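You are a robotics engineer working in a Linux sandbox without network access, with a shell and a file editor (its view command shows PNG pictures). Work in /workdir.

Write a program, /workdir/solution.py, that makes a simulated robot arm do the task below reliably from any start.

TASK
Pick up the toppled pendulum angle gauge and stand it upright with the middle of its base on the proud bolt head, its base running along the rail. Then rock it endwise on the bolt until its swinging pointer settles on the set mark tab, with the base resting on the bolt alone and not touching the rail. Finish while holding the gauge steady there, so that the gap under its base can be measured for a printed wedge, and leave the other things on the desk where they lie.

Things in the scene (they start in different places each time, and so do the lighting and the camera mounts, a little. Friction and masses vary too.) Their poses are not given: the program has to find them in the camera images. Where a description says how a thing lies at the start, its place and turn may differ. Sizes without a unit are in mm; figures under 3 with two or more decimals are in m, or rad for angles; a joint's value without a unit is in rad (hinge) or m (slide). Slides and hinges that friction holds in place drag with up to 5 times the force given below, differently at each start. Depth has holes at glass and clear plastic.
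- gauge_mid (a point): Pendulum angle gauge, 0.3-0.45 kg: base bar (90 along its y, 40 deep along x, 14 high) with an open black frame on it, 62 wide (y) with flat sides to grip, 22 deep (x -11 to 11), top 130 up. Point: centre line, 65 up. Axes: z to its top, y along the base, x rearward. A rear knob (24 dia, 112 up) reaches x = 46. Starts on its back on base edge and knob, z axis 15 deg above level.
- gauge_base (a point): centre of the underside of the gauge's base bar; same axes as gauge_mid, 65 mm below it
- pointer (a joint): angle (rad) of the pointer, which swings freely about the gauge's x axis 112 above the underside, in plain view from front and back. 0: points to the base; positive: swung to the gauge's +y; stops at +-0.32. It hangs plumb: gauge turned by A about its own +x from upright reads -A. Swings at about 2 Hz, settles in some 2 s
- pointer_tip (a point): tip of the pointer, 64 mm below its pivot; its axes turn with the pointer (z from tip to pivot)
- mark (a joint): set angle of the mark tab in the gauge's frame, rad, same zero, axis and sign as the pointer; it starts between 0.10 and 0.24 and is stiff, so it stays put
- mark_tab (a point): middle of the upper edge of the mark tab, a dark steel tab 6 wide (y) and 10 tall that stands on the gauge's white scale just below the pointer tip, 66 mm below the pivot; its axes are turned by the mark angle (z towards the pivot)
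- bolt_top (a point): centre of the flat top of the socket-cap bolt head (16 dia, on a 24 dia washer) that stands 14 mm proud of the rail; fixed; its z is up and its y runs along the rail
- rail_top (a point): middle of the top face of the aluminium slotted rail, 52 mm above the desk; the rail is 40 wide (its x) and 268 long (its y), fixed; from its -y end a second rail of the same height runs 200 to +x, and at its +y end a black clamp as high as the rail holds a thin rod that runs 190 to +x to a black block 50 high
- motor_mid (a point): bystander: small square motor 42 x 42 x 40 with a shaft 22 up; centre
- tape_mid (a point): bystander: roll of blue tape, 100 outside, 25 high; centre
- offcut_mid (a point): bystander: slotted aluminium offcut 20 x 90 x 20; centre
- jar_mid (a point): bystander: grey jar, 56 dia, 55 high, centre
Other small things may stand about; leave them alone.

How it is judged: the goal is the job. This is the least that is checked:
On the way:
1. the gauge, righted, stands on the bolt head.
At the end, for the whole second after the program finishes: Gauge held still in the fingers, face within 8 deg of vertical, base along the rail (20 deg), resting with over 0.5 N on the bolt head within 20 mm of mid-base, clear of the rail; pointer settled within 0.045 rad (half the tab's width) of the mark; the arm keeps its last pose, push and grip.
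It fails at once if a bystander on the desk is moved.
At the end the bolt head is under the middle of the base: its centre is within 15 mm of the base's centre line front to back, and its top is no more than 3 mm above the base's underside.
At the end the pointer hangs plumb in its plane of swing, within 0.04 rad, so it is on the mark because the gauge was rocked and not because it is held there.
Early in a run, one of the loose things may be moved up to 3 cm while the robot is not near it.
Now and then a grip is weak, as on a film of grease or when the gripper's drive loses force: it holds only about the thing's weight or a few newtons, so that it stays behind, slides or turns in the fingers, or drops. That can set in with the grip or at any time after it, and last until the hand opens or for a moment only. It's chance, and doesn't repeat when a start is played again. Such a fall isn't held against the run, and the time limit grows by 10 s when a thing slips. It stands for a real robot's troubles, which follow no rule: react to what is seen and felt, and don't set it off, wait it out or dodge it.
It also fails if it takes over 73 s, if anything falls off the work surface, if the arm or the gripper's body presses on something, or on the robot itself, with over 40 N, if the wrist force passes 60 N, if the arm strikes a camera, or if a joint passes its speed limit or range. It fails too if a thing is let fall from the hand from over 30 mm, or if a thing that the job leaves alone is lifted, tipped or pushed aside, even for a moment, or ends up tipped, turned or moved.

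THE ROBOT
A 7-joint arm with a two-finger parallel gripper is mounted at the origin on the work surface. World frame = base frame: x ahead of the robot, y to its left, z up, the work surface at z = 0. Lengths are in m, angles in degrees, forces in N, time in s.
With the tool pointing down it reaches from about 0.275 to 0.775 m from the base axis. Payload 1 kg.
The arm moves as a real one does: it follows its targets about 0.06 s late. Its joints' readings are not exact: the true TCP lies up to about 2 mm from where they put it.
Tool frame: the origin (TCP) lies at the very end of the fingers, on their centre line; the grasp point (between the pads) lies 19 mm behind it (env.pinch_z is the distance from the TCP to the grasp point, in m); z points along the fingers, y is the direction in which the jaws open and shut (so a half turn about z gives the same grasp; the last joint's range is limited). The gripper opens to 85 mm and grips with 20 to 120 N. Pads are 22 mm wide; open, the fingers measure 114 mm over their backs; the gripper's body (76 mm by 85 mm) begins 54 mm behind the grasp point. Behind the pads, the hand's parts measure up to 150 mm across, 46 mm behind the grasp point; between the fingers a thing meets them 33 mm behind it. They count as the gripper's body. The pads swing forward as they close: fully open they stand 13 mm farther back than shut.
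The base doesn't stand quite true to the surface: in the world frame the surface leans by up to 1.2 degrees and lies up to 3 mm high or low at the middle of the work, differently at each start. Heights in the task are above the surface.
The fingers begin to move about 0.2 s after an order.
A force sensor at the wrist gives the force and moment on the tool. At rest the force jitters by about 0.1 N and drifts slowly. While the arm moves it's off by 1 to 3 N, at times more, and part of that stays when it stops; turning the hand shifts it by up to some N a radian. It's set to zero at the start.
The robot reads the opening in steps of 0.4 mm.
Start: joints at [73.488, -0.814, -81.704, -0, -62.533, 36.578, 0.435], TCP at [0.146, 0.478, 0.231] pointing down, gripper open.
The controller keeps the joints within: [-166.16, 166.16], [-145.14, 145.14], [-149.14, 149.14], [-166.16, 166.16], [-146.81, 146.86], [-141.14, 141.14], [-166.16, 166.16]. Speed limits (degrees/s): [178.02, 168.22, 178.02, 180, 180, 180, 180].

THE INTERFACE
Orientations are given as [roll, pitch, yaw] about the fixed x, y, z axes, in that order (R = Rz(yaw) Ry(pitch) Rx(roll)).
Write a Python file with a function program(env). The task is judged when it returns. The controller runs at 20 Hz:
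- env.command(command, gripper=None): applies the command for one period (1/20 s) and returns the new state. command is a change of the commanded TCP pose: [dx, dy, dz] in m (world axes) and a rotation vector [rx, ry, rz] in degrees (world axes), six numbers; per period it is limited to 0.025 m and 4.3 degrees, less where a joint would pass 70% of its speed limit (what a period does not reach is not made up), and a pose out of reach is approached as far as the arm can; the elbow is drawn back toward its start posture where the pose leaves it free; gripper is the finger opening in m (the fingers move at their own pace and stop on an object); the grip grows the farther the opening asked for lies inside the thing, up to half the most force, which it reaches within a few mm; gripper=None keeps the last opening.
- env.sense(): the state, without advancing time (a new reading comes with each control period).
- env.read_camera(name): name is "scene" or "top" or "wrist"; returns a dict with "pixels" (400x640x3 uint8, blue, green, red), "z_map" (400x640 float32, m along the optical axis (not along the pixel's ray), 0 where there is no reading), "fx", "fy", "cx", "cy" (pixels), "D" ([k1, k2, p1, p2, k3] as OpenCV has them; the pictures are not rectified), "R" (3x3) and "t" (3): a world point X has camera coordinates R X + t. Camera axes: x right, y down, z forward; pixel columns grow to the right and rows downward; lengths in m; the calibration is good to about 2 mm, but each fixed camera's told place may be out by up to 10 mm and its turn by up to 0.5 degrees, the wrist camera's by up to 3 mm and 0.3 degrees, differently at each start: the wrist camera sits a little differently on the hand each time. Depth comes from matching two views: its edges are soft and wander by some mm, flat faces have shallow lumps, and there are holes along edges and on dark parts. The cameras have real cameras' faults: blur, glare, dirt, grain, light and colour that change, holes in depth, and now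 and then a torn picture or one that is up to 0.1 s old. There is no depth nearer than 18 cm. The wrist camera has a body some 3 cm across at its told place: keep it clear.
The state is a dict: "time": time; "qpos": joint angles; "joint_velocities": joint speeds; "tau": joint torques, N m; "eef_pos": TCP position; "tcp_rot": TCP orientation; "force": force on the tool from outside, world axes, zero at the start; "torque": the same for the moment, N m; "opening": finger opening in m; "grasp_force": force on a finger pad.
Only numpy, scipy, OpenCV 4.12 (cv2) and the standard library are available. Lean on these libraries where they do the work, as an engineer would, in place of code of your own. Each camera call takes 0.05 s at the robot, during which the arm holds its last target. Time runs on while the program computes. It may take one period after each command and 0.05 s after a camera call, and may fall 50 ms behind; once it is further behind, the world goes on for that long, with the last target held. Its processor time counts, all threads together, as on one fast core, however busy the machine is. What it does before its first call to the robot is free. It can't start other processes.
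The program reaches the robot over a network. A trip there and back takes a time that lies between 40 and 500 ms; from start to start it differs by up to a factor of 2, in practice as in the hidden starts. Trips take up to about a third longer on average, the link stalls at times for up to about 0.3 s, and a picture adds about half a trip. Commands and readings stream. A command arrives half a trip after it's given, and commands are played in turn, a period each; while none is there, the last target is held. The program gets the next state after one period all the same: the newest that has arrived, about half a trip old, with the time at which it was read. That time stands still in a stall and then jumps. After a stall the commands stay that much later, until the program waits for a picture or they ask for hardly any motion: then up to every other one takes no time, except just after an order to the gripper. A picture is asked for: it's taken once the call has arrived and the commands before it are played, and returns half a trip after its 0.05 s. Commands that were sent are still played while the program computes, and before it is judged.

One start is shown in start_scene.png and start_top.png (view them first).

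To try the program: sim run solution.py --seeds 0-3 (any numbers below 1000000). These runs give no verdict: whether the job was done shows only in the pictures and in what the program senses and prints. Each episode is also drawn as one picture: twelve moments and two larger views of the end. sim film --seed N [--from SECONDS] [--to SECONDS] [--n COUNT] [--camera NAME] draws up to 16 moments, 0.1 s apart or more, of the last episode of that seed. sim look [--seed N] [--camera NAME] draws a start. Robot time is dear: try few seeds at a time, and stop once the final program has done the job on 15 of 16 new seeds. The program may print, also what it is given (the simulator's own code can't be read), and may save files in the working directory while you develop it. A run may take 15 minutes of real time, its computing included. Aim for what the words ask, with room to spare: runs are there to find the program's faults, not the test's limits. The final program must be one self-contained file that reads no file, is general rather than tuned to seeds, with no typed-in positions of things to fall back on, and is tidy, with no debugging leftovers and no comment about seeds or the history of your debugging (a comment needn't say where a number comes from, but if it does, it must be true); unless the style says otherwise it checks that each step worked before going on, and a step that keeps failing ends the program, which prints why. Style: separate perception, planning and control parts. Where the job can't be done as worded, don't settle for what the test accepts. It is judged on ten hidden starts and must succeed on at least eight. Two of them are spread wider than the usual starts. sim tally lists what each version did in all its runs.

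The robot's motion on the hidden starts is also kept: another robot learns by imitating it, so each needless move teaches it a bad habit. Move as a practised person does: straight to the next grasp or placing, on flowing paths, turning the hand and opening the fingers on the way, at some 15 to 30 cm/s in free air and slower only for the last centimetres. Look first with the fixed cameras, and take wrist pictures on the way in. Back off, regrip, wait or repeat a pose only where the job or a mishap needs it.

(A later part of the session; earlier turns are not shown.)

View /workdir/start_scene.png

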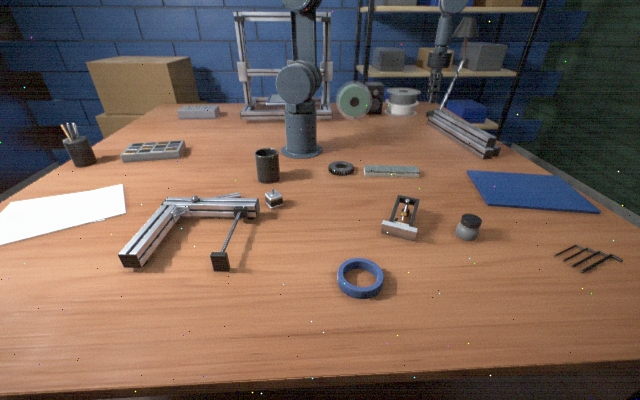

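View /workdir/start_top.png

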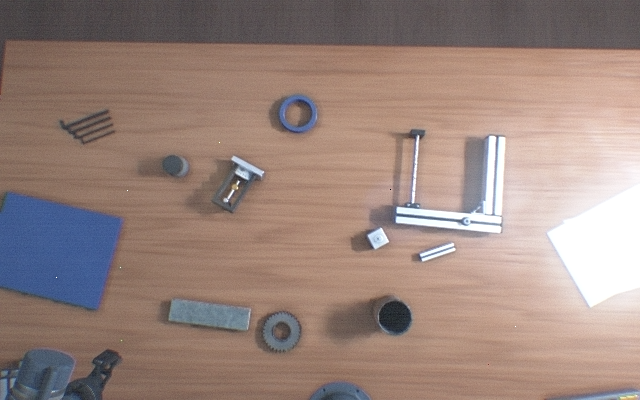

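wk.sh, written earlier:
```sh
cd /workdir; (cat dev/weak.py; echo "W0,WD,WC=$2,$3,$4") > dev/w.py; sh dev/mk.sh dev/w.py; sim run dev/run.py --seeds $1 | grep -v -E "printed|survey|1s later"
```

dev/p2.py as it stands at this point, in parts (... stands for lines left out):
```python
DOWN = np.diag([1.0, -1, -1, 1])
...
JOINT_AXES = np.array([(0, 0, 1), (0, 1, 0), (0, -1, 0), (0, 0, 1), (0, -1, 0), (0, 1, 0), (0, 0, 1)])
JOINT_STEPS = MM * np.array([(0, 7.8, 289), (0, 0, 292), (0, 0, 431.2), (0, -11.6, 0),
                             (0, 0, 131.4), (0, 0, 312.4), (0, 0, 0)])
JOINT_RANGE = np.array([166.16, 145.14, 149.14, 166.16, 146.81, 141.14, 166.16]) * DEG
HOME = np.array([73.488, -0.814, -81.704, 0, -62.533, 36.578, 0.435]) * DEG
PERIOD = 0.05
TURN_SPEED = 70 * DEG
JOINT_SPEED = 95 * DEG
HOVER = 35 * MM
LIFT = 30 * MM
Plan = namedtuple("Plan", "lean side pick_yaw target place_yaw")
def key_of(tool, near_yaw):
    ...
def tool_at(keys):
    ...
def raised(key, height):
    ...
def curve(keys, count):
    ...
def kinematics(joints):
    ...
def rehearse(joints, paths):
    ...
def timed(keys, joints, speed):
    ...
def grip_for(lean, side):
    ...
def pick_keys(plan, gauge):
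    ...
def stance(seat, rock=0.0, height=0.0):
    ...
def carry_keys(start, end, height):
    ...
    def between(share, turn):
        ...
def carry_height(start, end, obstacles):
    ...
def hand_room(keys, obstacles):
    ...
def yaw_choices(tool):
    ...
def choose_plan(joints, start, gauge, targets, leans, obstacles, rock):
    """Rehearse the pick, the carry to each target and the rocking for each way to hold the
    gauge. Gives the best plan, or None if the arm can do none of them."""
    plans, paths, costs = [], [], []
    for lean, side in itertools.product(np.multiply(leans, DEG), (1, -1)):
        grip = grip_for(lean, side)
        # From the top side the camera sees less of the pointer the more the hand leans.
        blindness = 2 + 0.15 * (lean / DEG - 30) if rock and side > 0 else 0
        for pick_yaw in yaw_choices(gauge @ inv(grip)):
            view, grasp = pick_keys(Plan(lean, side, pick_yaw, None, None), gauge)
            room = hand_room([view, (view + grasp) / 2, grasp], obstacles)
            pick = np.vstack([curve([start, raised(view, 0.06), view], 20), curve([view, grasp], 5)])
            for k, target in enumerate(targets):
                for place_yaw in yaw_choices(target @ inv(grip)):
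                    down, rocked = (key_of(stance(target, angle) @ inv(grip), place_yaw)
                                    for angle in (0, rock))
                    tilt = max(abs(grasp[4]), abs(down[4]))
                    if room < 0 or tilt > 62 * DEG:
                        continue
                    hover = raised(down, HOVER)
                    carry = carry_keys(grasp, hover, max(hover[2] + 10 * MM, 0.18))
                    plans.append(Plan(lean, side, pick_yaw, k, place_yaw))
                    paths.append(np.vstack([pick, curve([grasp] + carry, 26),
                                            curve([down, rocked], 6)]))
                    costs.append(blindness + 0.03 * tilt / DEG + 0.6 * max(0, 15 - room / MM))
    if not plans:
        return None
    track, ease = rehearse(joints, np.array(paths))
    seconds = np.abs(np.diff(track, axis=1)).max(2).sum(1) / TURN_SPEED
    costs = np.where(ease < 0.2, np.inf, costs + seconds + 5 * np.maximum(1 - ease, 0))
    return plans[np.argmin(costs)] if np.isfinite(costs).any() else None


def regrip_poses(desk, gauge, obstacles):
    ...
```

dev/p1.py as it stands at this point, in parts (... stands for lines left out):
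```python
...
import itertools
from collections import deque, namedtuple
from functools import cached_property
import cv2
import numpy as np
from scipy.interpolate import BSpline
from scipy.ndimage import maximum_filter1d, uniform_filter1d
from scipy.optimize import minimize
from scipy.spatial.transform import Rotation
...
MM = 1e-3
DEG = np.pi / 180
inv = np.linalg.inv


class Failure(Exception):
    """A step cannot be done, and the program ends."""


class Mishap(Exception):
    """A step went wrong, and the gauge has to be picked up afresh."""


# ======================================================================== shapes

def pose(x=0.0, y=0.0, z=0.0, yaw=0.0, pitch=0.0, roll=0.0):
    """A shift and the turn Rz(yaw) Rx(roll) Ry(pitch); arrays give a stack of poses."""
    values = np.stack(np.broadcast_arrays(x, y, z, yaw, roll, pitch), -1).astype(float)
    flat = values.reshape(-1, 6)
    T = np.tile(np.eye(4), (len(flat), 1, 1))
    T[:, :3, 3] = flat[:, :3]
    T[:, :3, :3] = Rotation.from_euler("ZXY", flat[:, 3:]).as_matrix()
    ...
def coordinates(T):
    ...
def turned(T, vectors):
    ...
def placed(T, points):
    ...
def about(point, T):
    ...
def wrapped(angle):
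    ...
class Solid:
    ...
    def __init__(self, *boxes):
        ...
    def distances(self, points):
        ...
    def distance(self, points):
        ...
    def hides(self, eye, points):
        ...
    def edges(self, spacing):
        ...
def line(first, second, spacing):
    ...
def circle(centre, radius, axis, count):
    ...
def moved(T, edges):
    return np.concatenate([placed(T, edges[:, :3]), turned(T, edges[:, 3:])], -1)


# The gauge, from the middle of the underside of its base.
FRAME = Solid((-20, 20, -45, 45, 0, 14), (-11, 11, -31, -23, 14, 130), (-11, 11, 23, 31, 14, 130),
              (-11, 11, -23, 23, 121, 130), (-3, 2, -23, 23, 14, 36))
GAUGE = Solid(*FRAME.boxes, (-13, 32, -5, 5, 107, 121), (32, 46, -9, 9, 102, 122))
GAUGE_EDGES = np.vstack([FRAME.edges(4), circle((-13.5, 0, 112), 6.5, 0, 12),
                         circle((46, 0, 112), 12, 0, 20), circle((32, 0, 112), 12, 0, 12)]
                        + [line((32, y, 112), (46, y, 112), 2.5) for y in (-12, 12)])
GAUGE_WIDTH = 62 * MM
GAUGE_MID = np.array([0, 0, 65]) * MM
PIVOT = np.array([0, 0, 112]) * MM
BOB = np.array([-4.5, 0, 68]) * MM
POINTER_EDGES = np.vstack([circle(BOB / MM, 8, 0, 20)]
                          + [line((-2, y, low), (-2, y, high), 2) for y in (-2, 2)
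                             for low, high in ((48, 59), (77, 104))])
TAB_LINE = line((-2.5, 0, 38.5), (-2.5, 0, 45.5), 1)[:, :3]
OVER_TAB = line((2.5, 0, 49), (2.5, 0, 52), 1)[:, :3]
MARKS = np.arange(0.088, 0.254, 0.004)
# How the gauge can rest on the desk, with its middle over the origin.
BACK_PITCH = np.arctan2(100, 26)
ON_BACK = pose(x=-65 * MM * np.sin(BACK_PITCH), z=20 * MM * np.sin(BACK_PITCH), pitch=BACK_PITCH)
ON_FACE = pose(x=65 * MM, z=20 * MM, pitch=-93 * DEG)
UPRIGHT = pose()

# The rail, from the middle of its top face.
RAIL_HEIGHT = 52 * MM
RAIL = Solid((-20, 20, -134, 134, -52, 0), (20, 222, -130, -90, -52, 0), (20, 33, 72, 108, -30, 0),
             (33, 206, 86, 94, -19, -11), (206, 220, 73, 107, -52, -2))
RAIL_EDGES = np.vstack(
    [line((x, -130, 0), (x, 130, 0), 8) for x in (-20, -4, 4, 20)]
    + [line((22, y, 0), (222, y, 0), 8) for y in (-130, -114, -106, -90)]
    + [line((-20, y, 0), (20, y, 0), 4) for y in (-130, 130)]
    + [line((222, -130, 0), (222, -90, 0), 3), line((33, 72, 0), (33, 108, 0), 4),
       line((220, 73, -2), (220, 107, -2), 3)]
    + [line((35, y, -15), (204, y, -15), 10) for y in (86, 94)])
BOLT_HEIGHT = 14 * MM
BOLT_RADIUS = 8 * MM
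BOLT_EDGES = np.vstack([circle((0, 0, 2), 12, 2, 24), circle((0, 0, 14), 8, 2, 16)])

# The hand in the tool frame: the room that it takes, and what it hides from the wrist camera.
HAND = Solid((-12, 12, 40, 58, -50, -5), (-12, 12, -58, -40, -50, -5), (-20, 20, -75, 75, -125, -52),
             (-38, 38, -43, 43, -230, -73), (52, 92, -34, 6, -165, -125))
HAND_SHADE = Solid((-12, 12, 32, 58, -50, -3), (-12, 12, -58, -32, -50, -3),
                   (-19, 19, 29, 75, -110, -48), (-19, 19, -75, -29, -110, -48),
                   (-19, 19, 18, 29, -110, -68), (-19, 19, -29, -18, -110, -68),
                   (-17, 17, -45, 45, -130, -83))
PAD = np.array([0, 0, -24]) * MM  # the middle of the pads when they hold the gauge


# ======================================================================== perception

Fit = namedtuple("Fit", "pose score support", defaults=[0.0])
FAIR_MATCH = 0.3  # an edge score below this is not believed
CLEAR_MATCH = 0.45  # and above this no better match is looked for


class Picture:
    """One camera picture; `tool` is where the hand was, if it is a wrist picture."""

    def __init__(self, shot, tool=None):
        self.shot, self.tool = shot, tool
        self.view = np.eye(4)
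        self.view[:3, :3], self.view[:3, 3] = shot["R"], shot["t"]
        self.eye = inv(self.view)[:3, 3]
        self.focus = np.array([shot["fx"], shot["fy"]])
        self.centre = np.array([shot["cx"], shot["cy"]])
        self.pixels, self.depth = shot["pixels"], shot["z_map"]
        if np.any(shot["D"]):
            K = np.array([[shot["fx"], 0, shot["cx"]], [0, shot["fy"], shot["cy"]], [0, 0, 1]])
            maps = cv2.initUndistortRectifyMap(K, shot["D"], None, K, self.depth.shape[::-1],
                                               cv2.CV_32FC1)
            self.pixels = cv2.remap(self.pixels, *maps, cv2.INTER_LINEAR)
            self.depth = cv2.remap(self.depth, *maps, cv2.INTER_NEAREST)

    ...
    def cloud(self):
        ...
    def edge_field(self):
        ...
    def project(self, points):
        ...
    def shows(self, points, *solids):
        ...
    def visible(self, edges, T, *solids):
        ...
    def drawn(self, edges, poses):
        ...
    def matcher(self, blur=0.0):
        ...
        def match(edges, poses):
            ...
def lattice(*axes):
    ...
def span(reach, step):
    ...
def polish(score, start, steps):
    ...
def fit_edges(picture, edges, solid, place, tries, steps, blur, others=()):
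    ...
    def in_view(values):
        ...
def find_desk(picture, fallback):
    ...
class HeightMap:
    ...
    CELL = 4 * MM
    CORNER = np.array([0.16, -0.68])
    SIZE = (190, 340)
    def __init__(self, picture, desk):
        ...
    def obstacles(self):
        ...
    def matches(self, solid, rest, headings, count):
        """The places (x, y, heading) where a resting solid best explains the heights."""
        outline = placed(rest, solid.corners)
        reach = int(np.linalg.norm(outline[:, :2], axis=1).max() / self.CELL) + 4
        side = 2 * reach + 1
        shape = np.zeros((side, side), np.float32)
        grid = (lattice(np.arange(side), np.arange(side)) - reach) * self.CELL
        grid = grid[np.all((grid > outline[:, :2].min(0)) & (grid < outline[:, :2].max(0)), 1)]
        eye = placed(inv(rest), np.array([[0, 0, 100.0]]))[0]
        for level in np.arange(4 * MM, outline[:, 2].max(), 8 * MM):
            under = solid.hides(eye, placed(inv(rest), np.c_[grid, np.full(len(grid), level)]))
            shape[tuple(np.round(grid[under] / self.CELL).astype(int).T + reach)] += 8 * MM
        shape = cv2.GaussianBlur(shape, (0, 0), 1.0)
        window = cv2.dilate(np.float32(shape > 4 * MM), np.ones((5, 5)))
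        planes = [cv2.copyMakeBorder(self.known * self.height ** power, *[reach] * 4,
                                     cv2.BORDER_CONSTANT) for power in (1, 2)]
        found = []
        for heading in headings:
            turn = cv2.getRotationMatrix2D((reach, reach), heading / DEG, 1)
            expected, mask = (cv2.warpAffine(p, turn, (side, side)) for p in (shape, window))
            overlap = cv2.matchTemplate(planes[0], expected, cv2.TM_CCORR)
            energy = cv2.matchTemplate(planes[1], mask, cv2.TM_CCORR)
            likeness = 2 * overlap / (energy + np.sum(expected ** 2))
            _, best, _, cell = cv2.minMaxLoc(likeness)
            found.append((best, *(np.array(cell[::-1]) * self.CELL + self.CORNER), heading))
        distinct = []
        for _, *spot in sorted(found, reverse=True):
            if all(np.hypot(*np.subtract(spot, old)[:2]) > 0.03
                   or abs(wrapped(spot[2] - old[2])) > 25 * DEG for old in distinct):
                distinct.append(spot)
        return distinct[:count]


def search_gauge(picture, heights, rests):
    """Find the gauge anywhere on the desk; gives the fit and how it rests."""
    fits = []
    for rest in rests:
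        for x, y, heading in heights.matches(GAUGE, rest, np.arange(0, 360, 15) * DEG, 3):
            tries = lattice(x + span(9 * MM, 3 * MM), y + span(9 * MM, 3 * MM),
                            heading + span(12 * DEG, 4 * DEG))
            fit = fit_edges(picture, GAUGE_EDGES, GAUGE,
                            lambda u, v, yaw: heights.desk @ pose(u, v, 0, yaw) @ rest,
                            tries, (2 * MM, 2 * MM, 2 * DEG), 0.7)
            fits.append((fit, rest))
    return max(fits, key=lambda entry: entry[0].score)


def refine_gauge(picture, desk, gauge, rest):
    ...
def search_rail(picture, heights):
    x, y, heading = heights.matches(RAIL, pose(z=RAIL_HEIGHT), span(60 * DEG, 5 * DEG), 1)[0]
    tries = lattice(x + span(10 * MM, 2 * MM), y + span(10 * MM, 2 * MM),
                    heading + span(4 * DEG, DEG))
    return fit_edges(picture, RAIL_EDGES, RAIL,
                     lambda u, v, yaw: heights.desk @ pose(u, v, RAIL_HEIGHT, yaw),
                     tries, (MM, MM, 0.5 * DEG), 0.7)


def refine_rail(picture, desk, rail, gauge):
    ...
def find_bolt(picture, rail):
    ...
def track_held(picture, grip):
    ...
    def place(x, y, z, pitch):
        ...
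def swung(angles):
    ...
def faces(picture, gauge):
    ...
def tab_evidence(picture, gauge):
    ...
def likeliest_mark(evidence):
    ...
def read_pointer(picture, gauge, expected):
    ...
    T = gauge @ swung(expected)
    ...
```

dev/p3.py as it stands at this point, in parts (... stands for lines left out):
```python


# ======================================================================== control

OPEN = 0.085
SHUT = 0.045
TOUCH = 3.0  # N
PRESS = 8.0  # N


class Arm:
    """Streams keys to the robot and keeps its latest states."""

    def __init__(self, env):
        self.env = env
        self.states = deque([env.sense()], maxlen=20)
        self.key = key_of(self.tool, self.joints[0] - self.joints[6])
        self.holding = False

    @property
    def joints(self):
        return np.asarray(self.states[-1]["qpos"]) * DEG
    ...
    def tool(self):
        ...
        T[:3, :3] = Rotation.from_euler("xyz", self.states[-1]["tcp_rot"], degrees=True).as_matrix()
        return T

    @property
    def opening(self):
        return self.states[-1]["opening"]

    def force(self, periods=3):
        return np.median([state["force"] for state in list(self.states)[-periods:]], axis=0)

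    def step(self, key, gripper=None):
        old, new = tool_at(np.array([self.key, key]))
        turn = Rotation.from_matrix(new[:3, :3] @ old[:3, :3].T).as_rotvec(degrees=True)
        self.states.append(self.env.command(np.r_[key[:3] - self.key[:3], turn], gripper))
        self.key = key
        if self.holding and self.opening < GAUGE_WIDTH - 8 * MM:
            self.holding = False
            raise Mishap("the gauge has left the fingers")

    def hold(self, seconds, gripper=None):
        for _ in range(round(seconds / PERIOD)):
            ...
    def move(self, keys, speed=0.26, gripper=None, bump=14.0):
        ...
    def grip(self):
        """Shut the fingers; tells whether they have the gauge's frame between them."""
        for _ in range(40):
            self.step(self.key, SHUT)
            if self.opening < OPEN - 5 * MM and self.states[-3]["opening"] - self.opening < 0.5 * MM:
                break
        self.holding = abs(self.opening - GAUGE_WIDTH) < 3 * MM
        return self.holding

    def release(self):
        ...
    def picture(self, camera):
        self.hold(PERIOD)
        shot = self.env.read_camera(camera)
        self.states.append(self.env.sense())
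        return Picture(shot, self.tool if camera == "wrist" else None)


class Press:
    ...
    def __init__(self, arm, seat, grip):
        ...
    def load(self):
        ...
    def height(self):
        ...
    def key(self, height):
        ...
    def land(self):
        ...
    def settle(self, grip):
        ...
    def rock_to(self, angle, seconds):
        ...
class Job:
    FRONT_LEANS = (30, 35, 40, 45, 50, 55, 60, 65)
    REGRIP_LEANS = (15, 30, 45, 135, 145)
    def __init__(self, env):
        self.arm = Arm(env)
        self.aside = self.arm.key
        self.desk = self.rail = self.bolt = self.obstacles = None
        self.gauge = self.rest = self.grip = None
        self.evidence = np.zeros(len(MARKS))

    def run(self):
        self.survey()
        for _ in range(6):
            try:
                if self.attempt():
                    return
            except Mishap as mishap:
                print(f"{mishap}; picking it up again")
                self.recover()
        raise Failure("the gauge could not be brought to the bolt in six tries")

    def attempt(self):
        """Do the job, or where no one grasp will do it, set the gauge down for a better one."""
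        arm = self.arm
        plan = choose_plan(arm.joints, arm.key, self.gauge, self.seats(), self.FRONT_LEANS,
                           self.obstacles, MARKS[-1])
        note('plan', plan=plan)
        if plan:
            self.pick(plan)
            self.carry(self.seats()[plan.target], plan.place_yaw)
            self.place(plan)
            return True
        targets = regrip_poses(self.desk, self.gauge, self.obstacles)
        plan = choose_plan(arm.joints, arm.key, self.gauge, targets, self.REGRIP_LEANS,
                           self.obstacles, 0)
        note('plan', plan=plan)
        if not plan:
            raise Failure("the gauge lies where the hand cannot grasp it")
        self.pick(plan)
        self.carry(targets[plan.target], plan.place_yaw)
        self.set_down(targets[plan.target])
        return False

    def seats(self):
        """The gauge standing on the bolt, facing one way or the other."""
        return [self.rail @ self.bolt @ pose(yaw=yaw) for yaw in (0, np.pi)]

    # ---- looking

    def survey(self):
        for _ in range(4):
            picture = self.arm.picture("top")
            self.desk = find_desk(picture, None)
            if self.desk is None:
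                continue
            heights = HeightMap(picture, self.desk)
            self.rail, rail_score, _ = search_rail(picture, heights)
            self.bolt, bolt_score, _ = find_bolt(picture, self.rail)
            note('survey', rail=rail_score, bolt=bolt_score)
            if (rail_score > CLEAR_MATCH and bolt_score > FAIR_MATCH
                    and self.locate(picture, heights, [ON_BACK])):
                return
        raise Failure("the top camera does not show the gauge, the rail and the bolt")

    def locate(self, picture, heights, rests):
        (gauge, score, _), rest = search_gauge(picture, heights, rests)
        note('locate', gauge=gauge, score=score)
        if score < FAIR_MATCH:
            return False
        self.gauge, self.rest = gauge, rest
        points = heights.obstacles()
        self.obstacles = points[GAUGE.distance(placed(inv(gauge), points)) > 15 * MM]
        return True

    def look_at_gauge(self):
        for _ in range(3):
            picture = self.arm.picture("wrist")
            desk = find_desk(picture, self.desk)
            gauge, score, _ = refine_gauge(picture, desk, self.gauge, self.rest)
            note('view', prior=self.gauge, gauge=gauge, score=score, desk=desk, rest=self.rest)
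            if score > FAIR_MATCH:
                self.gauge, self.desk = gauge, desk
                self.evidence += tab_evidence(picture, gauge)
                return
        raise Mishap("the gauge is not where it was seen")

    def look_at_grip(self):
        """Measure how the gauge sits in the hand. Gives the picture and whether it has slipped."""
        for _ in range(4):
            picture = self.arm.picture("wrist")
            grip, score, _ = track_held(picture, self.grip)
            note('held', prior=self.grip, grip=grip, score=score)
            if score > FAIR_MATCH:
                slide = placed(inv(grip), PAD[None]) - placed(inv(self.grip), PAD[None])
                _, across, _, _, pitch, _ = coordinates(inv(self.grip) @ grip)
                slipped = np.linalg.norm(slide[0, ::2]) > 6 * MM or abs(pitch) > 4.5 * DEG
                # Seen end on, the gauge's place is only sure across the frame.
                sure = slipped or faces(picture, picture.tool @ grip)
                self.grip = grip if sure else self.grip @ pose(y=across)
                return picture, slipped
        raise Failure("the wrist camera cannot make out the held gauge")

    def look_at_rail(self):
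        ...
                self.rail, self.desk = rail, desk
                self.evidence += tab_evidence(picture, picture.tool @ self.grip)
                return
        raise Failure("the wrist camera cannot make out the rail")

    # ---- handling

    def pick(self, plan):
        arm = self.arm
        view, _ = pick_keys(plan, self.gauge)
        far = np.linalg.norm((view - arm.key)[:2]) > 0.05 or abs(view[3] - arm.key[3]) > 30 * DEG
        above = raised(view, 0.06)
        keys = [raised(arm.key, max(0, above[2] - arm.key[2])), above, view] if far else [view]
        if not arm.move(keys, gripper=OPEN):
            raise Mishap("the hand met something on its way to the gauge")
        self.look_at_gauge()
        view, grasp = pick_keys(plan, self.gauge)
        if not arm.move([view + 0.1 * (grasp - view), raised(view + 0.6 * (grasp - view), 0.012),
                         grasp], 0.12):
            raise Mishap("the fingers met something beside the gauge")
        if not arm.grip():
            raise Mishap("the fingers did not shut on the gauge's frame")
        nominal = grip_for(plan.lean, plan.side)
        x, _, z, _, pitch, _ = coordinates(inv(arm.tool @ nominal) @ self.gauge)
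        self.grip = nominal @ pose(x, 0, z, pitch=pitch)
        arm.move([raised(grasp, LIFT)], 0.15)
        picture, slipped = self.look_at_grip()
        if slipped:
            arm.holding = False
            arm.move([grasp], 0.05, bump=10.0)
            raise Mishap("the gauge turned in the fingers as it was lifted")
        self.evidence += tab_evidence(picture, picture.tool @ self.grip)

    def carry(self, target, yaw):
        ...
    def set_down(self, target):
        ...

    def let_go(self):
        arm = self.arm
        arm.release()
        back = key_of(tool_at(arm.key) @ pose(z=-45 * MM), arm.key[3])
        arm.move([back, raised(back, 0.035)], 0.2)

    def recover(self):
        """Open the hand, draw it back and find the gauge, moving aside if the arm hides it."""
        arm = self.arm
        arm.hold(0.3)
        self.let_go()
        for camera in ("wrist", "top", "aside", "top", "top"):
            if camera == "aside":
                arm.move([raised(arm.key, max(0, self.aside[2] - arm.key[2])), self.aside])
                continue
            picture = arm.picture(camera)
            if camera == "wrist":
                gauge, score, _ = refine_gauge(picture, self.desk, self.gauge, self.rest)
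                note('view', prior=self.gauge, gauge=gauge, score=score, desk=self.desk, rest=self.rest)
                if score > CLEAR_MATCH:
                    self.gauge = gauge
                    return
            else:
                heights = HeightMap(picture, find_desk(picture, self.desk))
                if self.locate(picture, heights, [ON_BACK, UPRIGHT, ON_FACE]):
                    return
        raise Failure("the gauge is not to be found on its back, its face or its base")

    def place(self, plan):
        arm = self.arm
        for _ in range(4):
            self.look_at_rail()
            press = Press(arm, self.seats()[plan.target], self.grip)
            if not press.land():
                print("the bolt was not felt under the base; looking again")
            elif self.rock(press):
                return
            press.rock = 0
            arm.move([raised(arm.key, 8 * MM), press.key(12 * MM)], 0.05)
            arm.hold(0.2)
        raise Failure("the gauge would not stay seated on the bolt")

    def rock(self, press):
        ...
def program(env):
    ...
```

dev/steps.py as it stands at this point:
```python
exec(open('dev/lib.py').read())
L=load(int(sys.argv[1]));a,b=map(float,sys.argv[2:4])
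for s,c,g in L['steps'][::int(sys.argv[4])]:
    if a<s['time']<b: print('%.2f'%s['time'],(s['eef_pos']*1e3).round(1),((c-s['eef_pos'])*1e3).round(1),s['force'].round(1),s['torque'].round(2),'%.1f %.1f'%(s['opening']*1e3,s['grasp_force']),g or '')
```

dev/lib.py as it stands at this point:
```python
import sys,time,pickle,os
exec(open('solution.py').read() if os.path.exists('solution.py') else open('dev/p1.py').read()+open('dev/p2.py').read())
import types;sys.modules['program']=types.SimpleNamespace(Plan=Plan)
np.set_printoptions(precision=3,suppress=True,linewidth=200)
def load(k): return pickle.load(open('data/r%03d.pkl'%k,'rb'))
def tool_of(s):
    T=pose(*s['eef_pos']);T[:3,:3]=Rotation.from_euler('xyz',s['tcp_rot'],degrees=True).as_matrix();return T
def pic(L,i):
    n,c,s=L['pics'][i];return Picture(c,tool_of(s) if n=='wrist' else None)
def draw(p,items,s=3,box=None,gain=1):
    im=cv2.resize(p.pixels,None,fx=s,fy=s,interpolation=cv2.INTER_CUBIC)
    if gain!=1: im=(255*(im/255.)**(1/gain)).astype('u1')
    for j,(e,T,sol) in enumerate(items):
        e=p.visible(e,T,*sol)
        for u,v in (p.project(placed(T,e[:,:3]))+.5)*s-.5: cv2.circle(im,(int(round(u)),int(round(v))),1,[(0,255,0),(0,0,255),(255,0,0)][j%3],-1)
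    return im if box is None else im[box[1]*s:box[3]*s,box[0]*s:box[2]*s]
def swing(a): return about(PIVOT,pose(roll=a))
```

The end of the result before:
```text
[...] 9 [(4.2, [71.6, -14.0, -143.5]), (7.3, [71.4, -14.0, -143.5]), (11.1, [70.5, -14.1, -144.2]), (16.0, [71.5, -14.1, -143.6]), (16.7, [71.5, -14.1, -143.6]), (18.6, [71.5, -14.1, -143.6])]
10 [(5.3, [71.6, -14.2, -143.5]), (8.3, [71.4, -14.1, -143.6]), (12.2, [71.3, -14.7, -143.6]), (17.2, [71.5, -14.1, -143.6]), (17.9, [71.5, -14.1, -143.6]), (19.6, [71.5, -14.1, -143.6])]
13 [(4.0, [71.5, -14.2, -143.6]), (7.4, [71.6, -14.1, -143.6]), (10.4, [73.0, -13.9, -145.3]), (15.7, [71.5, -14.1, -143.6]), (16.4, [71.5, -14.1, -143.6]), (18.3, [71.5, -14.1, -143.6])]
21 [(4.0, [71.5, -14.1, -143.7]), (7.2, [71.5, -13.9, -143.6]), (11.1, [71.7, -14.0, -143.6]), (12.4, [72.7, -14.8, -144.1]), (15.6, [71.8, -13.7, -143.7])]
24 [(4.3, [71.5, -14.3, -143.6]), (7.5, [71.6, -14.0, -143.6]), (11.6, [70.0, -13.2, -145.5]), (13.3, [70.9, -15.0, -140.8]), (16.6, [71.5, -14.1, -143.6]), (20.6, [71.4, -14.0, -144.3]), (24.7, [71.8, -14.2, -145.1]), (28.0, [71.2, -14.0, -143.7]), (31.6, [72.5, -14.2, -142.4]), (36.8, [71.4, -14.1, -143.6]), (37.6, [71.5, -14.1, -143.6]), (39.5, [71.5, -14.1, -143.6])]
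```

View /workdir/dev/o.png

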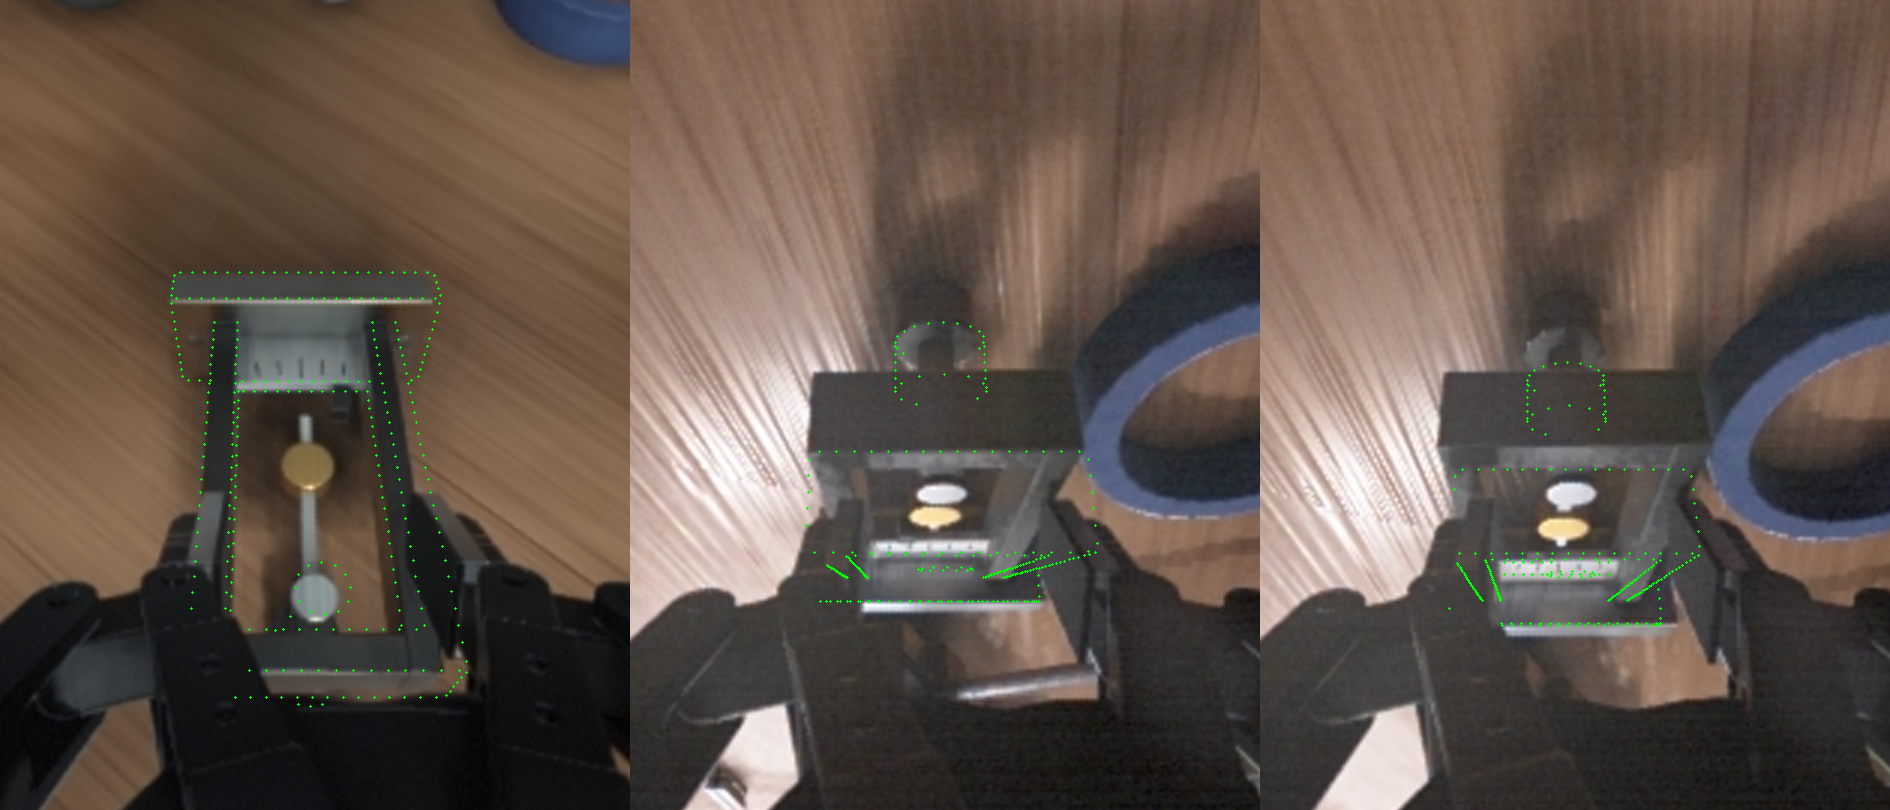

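```bash
cd /workdir; python3 dev/steps.py 24 5.7 7.8 3;python3 dev/steps.py 24 15 17 3; python3 - <<'E'
s=open('dev/p2.py').read()
def rep(a,b):
    global s
    assert a in s,a
    s=s.replace(a,b)
rep('''                    costs.append(blindness + 0.03 * tilt / DEG + 0.6 * max(0, 15 - room / MM))''','''                    costs.append(blindness + 0.03 * tilt / DEG + crowding)''')
rep('''            pick = np.vstack(''','''            crowding = 0.6 * max(0, 15 - room / MM) + 0.1 * max(0, 35 - room / MM)
            pick = np.vstack(''')
open('dev/p2.py','w').write(s)

s=open('dev/p1.py').read()
rep('''class Mishap(Exception):
    """A step went wrong, and the gauge has to be picked up afresh."""
''','''class Mishap(Exception):
    """A step went wrong, and the gauge has to be picked up afresh."""


class Lost(Mishap):
    """The gauge is not where it was thought to be, and has to be searched for."""
''')
rep('''        for _, *spot in sorted(found, reverse=True):
            if all(np.hypot(*np.subtract(spot, old)[:2]) > 0.03
                   or abs(wrapped(spot[2] - old[2])) > 25 * DEG for old in distinct):''','''        for likeness, *spot in sorted(found, reverse=True):
            note('like', like=likeness) if not distinct else 0
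            if likeness > 0.6 and all(np.hypot(*np.subtract(spot, old)[:2]) > 0.03
                                      or abs(wrapped(spot[2] - old[2])) > 25 * DEG
                                      for old in distinct):''')
rep('''    fits = []
    for rest in rests:''','''    fits = [(Fit(pose(), 0.0), None)]
    for rest in rests:''')
rep('''    x, y, heading = heights.matches(RAIL, pose(z=RAIL_HEIGHT), span(60 * DEG, 5 * DEG), 1)[0]
''','''    spots = heights.matches(RAIL, pose(z=RAIL_HEIGHT), span(70 * DEG, 5 * DEG), 1)
    if not spots:
        return Fit(pose(), 0.0)
    x, y, heading = spots[0]
''')
open('dev/p1.py','w').write(s)

s=open('dev/p3.py').read()
rep("SHUT = 0.045\n","SHUT = GAUGE_WIDTH - 8 * MM\nFIRM = 25.0  # N on a pad\n")
rep('''        self.holding = False

    @property
    def joints''','''        self.holding = False
        self.mount = Picture(env.read_camera("wrist")).view @ self.tool

    @property
    def joints''')
rep('''    def force(self''','''    @property
    def firm(self):
        return self.states[-1]["grasp_force"] > FIRM

    def force(self''')
rep('''        self.states.append(self.env.command(np.r_[key[:3] - self.key[:3], turn], gripper))
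        self.key = key
        if self.holding and self.opening < GAUGE_WIDTH - 8 * MM:
            self.holding = False
            raise Mishap("the gauge has left the fingers")
''','''        self.states.append(self.env.command(np.r_[key[:3] - self.key[:3], turn], gripper))
        self.key, stride = key, key - self.key
        if self.holding and self.opening < GAUGE_WIDTH - 3.5 * MM:
            self.holding = False
            for share in (0.75, 0.5, 0.25):
                self.step(self.key + share * stride)
            raise Mishap("the gauge has left the fingers")
''')
rep('''        self.holding = abs(self.opening - GAUGE_WIDTH) < 3 * MM
        return self.holding''','''        self.hold(PERIOD)
        self.holding = abs(self.opening - GAUGE_WIDTH) < 3 * MM
        return self.holding''')
rep('''        self.states.append(self.env.sense())
        return Picture(shot, self.tool if camera == "wrist" else None)''','''        self.hold(PERIOD)
        picture = Picture(shot)
        if camera == "wrist":
            picture.tool = inv(picture.view) @ self.mount
        return picture''')
a=s.index('    def run(self)');b=s.index('    def seats')
s=s[:a]+'''    def run(self):
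        self.survey()
        for _ in range(7):
            try:
                if self.attempt():
                    return
            except Mishap as mishap:
                print(f"{mishap}; picking it up again")
                self.recover(mishap)
        raise Failure("the gauge could not be brought to the bolt in seven tries")

    def attempt(self):
        """Do the job, or where no one grasp will do it, set the gauge down for a better one."""
        plan, target, final = self.chosen = self.chosen or self.plan()
        seen = self.gauge
        self.approach(plan)
        if (np.linalg.norm((self.gauge - seen)[:3, 3]) > 25 * MM
                or hand_room(pick_keys(plan, self.gauge), self.obstacles) < 10 * MM):
            first = plan
            plan, target, final = self.chosen = self.plan()
            if plan.side != first.side or abs(plan.pick_yaw - first.pick_yaw) > 1:
                self.approach(plan)
        self.pick(plan)
        self.chosen = None
        self.carry(target, plan.place_yaw)
        if final:
            self.place(plan)
        else:
            self.set_down(target)
        return final

    def plan(self):
        """A plan, the pose that it brings the gauge to, and whether that is on the bolt."""
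        arm = self.arm
        for final in (True, False):
            targets = self.seats() if final else regrip_poses(self.desk, self.gauge, self.obstacles)
            plan = choose_plan(arm.joints, arm.key, self.gauge, targets,
                               self.FRONT_LEANS if final else self.REGRIP_LEANS,
                               self.obstacles, MARKS[-1] if final else 0)
            note('plan', plan=plan)
            if plan:
                return plan, targets[plan.target], final
        raise Failure("the gauge lies where the hand cannot grasp it")

'''+s[b:]
rep("self.gauge = self.rest = self.grip = None","self.gauge = self.rest = self.grip = self.chosen = None\n        self.searched = False")
rep('''                    and self.locate(picture, heights, [ON_BACK])):
                return''','''                    and self.locate(picture, heights, [ON_BACK])):
                points = heights.obstacles()
                self.obstacles = points[GAUGE.distance(placed(inv(self.gauge), points)) > 15 * MM]
                return''')
rep('''        self.gauge, self.rest = gauge, rest
        points = heights.obstacles()
        self.obstacles = points[GAUGE.distance(placed(inv(gauge), points)) > 15 * MM]
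''','''        self.gauge, self.rest = gauge, rest
''')
rep('''            if score > FAIR_MATCH:
                self.gauge, self.desk = gauge, desk''','''            if score > (FAIR_MATCH + CLEAR_MATCH) / 2:
                self.gauge, self.desk = gauge, desk''')
rep('Mishap("the gauge is not where','Lost("the gauge is not where')
a=s.index('    def pick(self');b=s.index('    def carry')
s=s[:a]+'''    def approach(self, plan):
        arm = self.arm
        view, _ = pick_keys(plan, self.gauge)
        keys = [view]
        if np.linalg.norm((view - arm.key)[:2]) > 0.08 or abs(view[3] - arm.key[3]) > 30 * DEG:
            above = raised(view, 0.06)
            keys = [raised(arm.key, max(0, above[2] - arm.key[2])), above, view]
        if not arm.move(keys, gripper=OPEN):
            raise Lost("the hand met something on its way to the gauge")
        self.look_at_gauge()

    def pick(self, plan):
        """Grasp the gauge, lift it a little, and see that it has come along."""
        arm = self.arm
        _, grasp = pick_keys(plan, self.gauge)
        over = np.r_[grasp[:2], arm.key[2:]]
        if not arm.move([over + 0.15 * (grasp - over), over + 0.5 * (grasp - over), grasp], 0.12):
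            raise Mishap("the fingers met something beside the gauge")
        if not arm.grip():
            raise Mishap("the fingers did not shut on the gauge's frame")
        if not arm.firm:
            raise Mishap("the grip on the gauge is weak")
        nominal = grip_for(plan.lean, plan.side)
        x, _, z, _, pitch, _ = coordinates(inv(arm.tool @ nominal) @ self.gauge)
        self.grip = nominal @ pose(x, 0, z, pitch=pitch)
        arm.move([raised(grasp, LIFT)], 0.15)
        picture, slipped = self.look_at_grip()
        if slipped or not arm.firm:
            top = np.array([[0, 0, 0.12]])
            rise = (placed(picture.tool @ self.grip, top) - placed(self.gauge, top))[0, 2]
            arm.move([raised(arm.key, -np.clip(rise - 4 * MM, 0, LIFT))], 0.025, bump=7.0)
            raise Mishap("the grip did not hold as the gauge was lifted")
        self.evidence += tab_evidence(picture, picture.tool @ self.grip)

'''+s[b:]
a=s.index('    def recover(self');b=s.index('    def place(self')
s=s[:a]+'''    def recover(self, mishap):
        """Open the hand. Unless the gauge was left where it lay, draw back and search for it,
        moving aside if the arm hides it or has misled a search before."""
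        arm = self.arm
        if self.chosen and not isinstance(mishap, Lost):
            arm.release()
            return
        self.chosen = None
        self.let_go()
        for tries in range(int(self.searched), 4):
            if tries == 1:
                arm.move([raised(arm.key, max(0, self.aside[2] - arm.key[2])), self.aside])
            self.searched = True
            picture = arm.picture("top")
            heights = HeightMap(picture, find_desk(picture, self.desk))
            if self.locate(picture, heights, [ON_BACK, UPRIGHT, ON_FACE]):
                return
        raise Failure("the gauge is not to be found on its back, its face or its base")

'''+s[b:]
open('dev/p3.py','w').write(s)
s=open('dev/p1.py').read()
rep('''    """One camera picture; `tool` is where the hand was, if it is a wrist picture."""

    def __init__(self, shot, tool=None):
        self.shot, self.tool = shot, tool
''','''    """One camera picture. `mount`, for the wrist camera, is the tool's pose in its frame."""

    def __init__(self, shot, mount=None):
''')
rep('''        self.eye = inv(self.view)[:3, 3]
''','''        self.eye = inv(self.view)[:3, 3]
        self.tool = None if mount is None else inv(self.view) @ mount
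''')
open('dev/p1.py','w').write(s)
s=open('dev/p3.py').read()
rep('''        picture = Picture(shot)
        if camera == "wrist":
            picture.tool = inv(picture.view) @ self.mount
        return picture''','''        return Picture(shot, self.mount if camera == "wrist" else None)''')
open('dev/p3.py','w').write(s)
s=open('dev/lib.py').read()
rep("Picture(c,tool_of(s) if n=='wrist' else None)","Picture(c,Picture(L['pics'][0][1]).view@tool_of(L['pics'][0][2]) if L['pics'][0][0]=='wrist' else Picture(c).view@tool_of(s)) if n=='wrist' else Picture(c)")
open('dev/lib.py','w').write(s)
E
sh dev/wk.sh 20-21 60 999 0.06195; sh dev/wk.sh 22-23 75 999 0.06198
```

```text
5.80 [684.7 229.   26.1] [ 0.7 -0.4  3. ] [ 0.  -0.3 -0.2] [ 0.34 -0.06  0.  ] 84.8 0.0 0.045
5.95 [685.6 229.6  27.4] [-0.1 -1.1  1.7] [-0.2 -0.3  0.3] [ 0.32 -0.08  0.01] 84.8 0.0 0.045
6.10 [685.5 229.8  28.9] [-0.1 -1.3  0.2] [0.3 0.  0. ] [ 0.33 -0.07  0.01] 77.4 0.0 0.045
6.23 [685.3 229.9  29.8] [ 0.1 -1.4 -0.7] [ 0.6 -0.4  1.7] [ 0.2  -0.04  0.  ] 61.0 67.1 0.045
6.38 [685.4 229.9  29.9] [ 0.  -1.3 -0.7] [-0.2  0.5  0.7] [ 0.39  0.01 -0.03] 61.0 67.0 
6.55 [685.6 229.1  29.8] [-0.2 -0.5  3. ] [ 0.2  0.4 -0.1] [ 0.39 -0.09 -0.02] 61.8 12.3 
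6.68 [685.7 228.8  29.8] [-0.2 -0.2 14.3] [-0.1  0.3 -0.6] [ 0.43 -0.1  -0.02] 61.8 11.3 
6.84 [685.3 228.5  32. ] [ 0.1  0.1 23.5] [ 0.1 -0.3 -1.7] [ 0.36 -0.21  0.08] 61.8 10.2 
6.98 [684.6 228.5  40.7] [ 0.9  0.1 18.4] [-0.   0.5 -0.6] [ 0.34 -0.19  0.08] 61.8 6.8 
7.73 [685.6 228.6  60.7] [-0.2 -0.1 -1.6] [-0.2 -0.1  0. ] [ 0.33 -0.07  0.01] 45.0 0.0 
15.12 [684.4 228.5  28.2] [-0.3 -0.2 -0.9] [ 0.5 -0.5 -0.2] [ 0.28 -0.04  0.  ] 68.0 0.0 0.045
15.30 [685.  228.9  29. ] [-0.8 -0.6 -1.6] [ 0.2 -0.  -1.5] [ 0.47 -0.06  0.  ] 61.0 65.9 0.045
15.43 [684.5 228.7  28.8] [-0.3 -0.4  0.1] [-0.1 -0.4 -0.4] [ 0.34 -0.1   0.  ] 61.4 33.5 
15.58 [684.1 228.5  28.5] [ 0.  -0.2  9.3] [0.5 0.1 0.4] [ 0.23 -0.16  0.07] 61.8 7.6 
15.74 [683.8 228.4  29.3] [ 0.3 -0.1 21.5] [ 0.1 -0.  -0.6] [ 0.29 -0.19  0.06] 61.8 7.2 
15.89 [682.8 227.8  36. ] [ 1.4  0.5 20.8] [ 0.1 -0.2 -1.3] [ 0.29 -0.17  0.05] 61.8 6.2 
16.01 [683.6 228.3  49.3] [ 0.5 -0.   8.1] [-0.7  0.7 -0.1] [ 0.3   0.01 -0.03] 61.8 6.1 
16.80 [684.8 228.9  59.1] [-0.7 -0.6 -2.1] [ 0.1 -0.1  0.1] [ 0.29 -0.05  0.01] 45.0 0.0 
16.95 [684.8 228.9  59.1] [-0.7 -0.6 -4.4] [-0.1 -0.2  0.1] [ 0.29 -0.05  0.  ] 45.0 0.0 
seed 20: ran (8.21 s, 0.71 s of it while the program computed)
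  peaks (forces smoothed over 0.04 s; joint_speed as a share of its limit): {'wrist_N': 2.47, 'joint_speed': 0.33}
    0.6 like like=0.921
    0.6 like like=0.932
    0.6 locate score=0.504
    0.6 plan B65 pick 106 target 1 place 0
    4.7 view score=0.539 d=[14.3, -5.1, 12.0, 0.1, 0.2, -0.4]
    4.7 plan None
    4.7 plan None
    stopped: the gauge lies where the hand cannot grasp it
    end at 4.9 [-1.3 -1.9  1. ] 0.0
    log 25
seed 21: ran (18.92 s, 1.02 s of it while the program computed)
  peaks (forces smoothed over 0.04 s; joint_speed as a share of its limit): {'wrist_N': 8.17, 'joint_speed': 0.51}
    0.5 like like=0.927
    0.5 like like=0.859
    0.5 locate score=0.497
    0.5 plan T40 pick 28 target 0 place -11
    4.3 view score=0.605 d=[4.8, -4.5, -15.0, -0.4, 0.7, 0.0]
    4.3 plan T45 pick 28 target 0 place -11
    7.5 held score=0.534 d=[1.1, -0.4, -0.8, -0.0, -0.6, 0.0]
    WEAK at 9.0 [0.596 0.147 0.217]
    10.5 held score=0.460 d=[0.8, -0.0, -4.6, 0.0, -0.6, 0.0]
    10.5 rail score=0.680 d=[-8.1, -10.9, -3.7, -0.1, 0.4, -0.6]
    10.5 mark 0.208 ev 0.40 rival 0.04
    10.5 land floor=0.795
    15.1 held score=0.449 d=[3.6, -0.2, -3.1, -0.0, -1.2, 0.0]
    15.1 rock mark=0.203 plumb=0.204 pointer=0.204 score=0.000 x=-0.599 y=1.377 pitch=-0.000 load=10.560 floor=-1.257 depth=1.065
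    15.8 held score=0.439 d=[3.4, 0.3, -0.4, -0.0, -1.4, 0.0]
    15.8 rock mark=0.203 plumb=0.205 pointer=0.205 score=0.000 x=-0.391 y=1.725 pitch=-0.001 load=10.329 floor=-2.625 depth=0.923
    done: mark at 0.203 rad, pointer off by -0.001 rad, 10.3 N on the bolt
    end at 15.9 [ 1.  -0.2  6.9] 3.265659548342228
    log 26
seed 20 drawn, picture: /workdir/pics/film_36_20.png
seed 21 drawn, picture: /workdir/pics/film_36_21.png
2 run
seed 22: ran (24.07 s, 1.59 s of it while the program computed)
  peaks (forces smoothed over 0.04 s; joint_speed as a share of its limit): {'wrist_N': 5.34, 'joint_speed': 0.33}
    0.7 like like=0.922
    0.7 like like=0.864
    0.7 locate score=0.469
    0.7 plan B60 pick -91 target 0 place -175
    5.0 view score=0.499 d=[-2.3, -2.9, 0.4, 0.2, 0.4, 0.0]
    5.0 plan B60 pick -91 target 0 place -175
    8.5 held score=0.553 d=[-0.3, 0.7, 0.1, -0.0, -0.3, 0.0]
    WEAK at 10.5417 [0.564 0.046 0.204]
    the gauge has left the fingers; picking it up again
    14.4 like like=0.750
    14.4 like like=0.845
    14.4 like like=0.748
    14.4 locate score=0.246
    19.4 like like=0.744
    19.4 like like=0.795
    19.4 like like=0.755
    19.4 locate score=0.249
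    20.0 like like=0.747
    20.0 like like=0.808
    20.0 like like=0.751
    20.0 locate score=0.258
    20.6 like like=0.743
    20.6 like like=0.839
    20.6 like like=0.760
    20.6 locate score=0.259
    stopped: the gauge is not to be found on its back, its face or its base
    end at 20.9 [-0.1  0.   0.2] 0.0
    log 27
seed 23: ran (28.79 s, 0.55 s of it while the program computed)
  peaks (forces smoothed over 0.04 s; joint_speed as a share of its limit): {'wrist_N': 11.79, 'joint_speed': 0.52}
    0.6 like like=0.931
    0.6 like like=0.867
    0.6 locate score=0.438
    0.6 plan B65 pick -71 target 1 place -11
    4.4 view score=0.533 d=[-8.3, -2.4, -17.1, 0.2, 0.1, 0.1]
    7.5 held score=0.605 d=[0.8, 0.6, 0.3, 0.0, 0.2, 0.0]
    WEAK at 9.7667 [ 0.616 -0.043  0.207]
    10.7 held score=0.535 d=[-2.7, -0.3, -0.1, 0.0, 1.3, 0.0]
    10.7 rail score=0.707 d=[0.3, 6.3, 7.0, 0.5, 0.4, -0.4]
    10.7 mark 0.220 ev 2.31 rival 0.00
    10.7 land floor=-3.290
    16.4 held score=0.568 d=[-1.2, 0.4, 1.7, 0.0, 0.9, 0.0]
    16.4 rock mark=0.219 plumb=0.220 pointer=0.228 score=0.345 x=-1.595 y=1.190 pitch=0.017 load=0.860 floor=-5.177 depth=1.952
    17.1 held score=0.597 d=[-0.6, 0.0, 3.4, -0.0, 0.9, 0.0]
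    17.1 rock mark=0.219 plumb=0.220 pointer=0.224 score=0.376 x=-1.666 y=1.743 pitch=0.032 load=6.866 floor=-6.529 depth=2.112
    17.8 held score=0.598 d=[0.2, 0.2, -0.3, 0.0, 0.0, 0.0]
    17.8 rock mark=0.219 plumb=0.220 pointer=0.222 score=0.376 x=-1.833 y=1.799 pitch=0.034 load=1.021 floor=-7.212 depth=2.400
    18.5 held score=0.586 d=[0.0, 0.0, 0.0, 0.0, 0.0, 0.0]
    18.5 rock mark=0.219 plumb=0.220 pointer=0.222 score=0.381 x=-1.460 y=2.105 pitch=0.033 load=1.396 floor=-7.212 depth=2.500
    19.3 held score=0.583 d=[-0.0, -0.0, 0.0, 0.0, -0.0, 0.0]
    19.3 rock mark=0.219 plumb=0.220 pointer=0.222 score=0.383 x=-1.467 y=2.105 pitch=0.033 load=2.062 floor=-7.212 depth=2.500
    20.0 held score=0.592 d=[-0.0, 0.0, -0.0, -0.0, 0.0, 0.0]
    20.0 rock mark=0.219 plumb=0.220 pointer=0.222 score=0.384 x=-1.463 y=2.372 pitch=0.033 load=2.475 floor=-7.212 depth=2.500
    20.7 held score=0.575 d=[-0.3, 0.0, -0.1, 0.0, 0.2, 0.0]
    20.7 rock mark=0.219 plumb=0.219 pointer=0.223 score=0.380 x=-2.345 y=2.324 pitch=0.038 load=-0.035 floor=-7.212 depth=2.500
    21.4 held score=0.576 d=[-0.0, -0.0, 0.0, -0.0, -0.0, 0.0]
    21.4 rock mark=0.219 plumb=0.219 pointer=0.223 score=0.382 x=-2.434 y=2.304 pitch=0.038 load=-0.325 floor=-7.212 depth=2.500
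    22.1 held score=0.576 d=[0.0, 0.0, -0.0, 0.0, 0.0, 0.0]
    22.1 rock mark=0.219 plumb=0.219 pointer=0.221 score=0.383 x=-2.265 y=2.306 pitch=0.038 load=-0.307 floor=-7.212 depth=2.500
    22.8 held score=0.578 d=[0.0, -0.0, 0.0, 0.0, -0.0, 0.0]
    22.8 rock mark=0.219 plumb=0.219 pointer=0.223 score=0.382 x=-2.261 y=2.284 pitch=0.038 load=-0.407 floor=-7.212 depth=2.500
    23.5 held score=0.574 d=[-0.0, -0.0, 0.0, 0.0, 0.0, 0.0]
    23.5 rock mark=0.219 plumb=0.219 pointer=0.223 score=0.378 x=-2.261 y=2.284 pitch=0.038 load=-0.353 floor=-7.212 depth=2.500
    24.2 held score=0.573 d=[0.0, -0.0, -0.0, 0.0, -0.0, 0.0]
    24.2 rock mark=0.219 plumb=0.219 pointer=0.223 score=0.379 x=-2.261 y=2.284 pitch=0.038 load=-0.231 floor=-7.212 depth=2.500
    24.8 held score=0.573 d=[0.0, 0.0, 0.0, -0.0, 0.0, 0.0]
    24.8 rock mark=0.219 plumb=0.219 pointer=0.223 score=0.382 x=-2.261 y=2.284 pitch=0.038 load=-0.417 floor=-7.212 depth=2.500
    25.6 held score=0.569 d=[0.0, -0.0, 0.0, -0.0, -0.0, 0.0]
    25.6 rock mark=0.219 plumb=0.219 pointer=0.223 score=0.378 x=-2.261 y=2.284 pitch=0.038 load=-0.344 floor=-7.212 depth=2.500
    stopped: the pointer would not settle on the mark with the base resting on the bolt
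    end at 25.6 [-2.  -3.1 -5.2] 2.2220167703926563
    log 28
seed 22 drawn, picture: /workdir/pics/film_38_22.png
seed 23 drawn, picture: /workdir/pics/film_38_23.png
2 run
```

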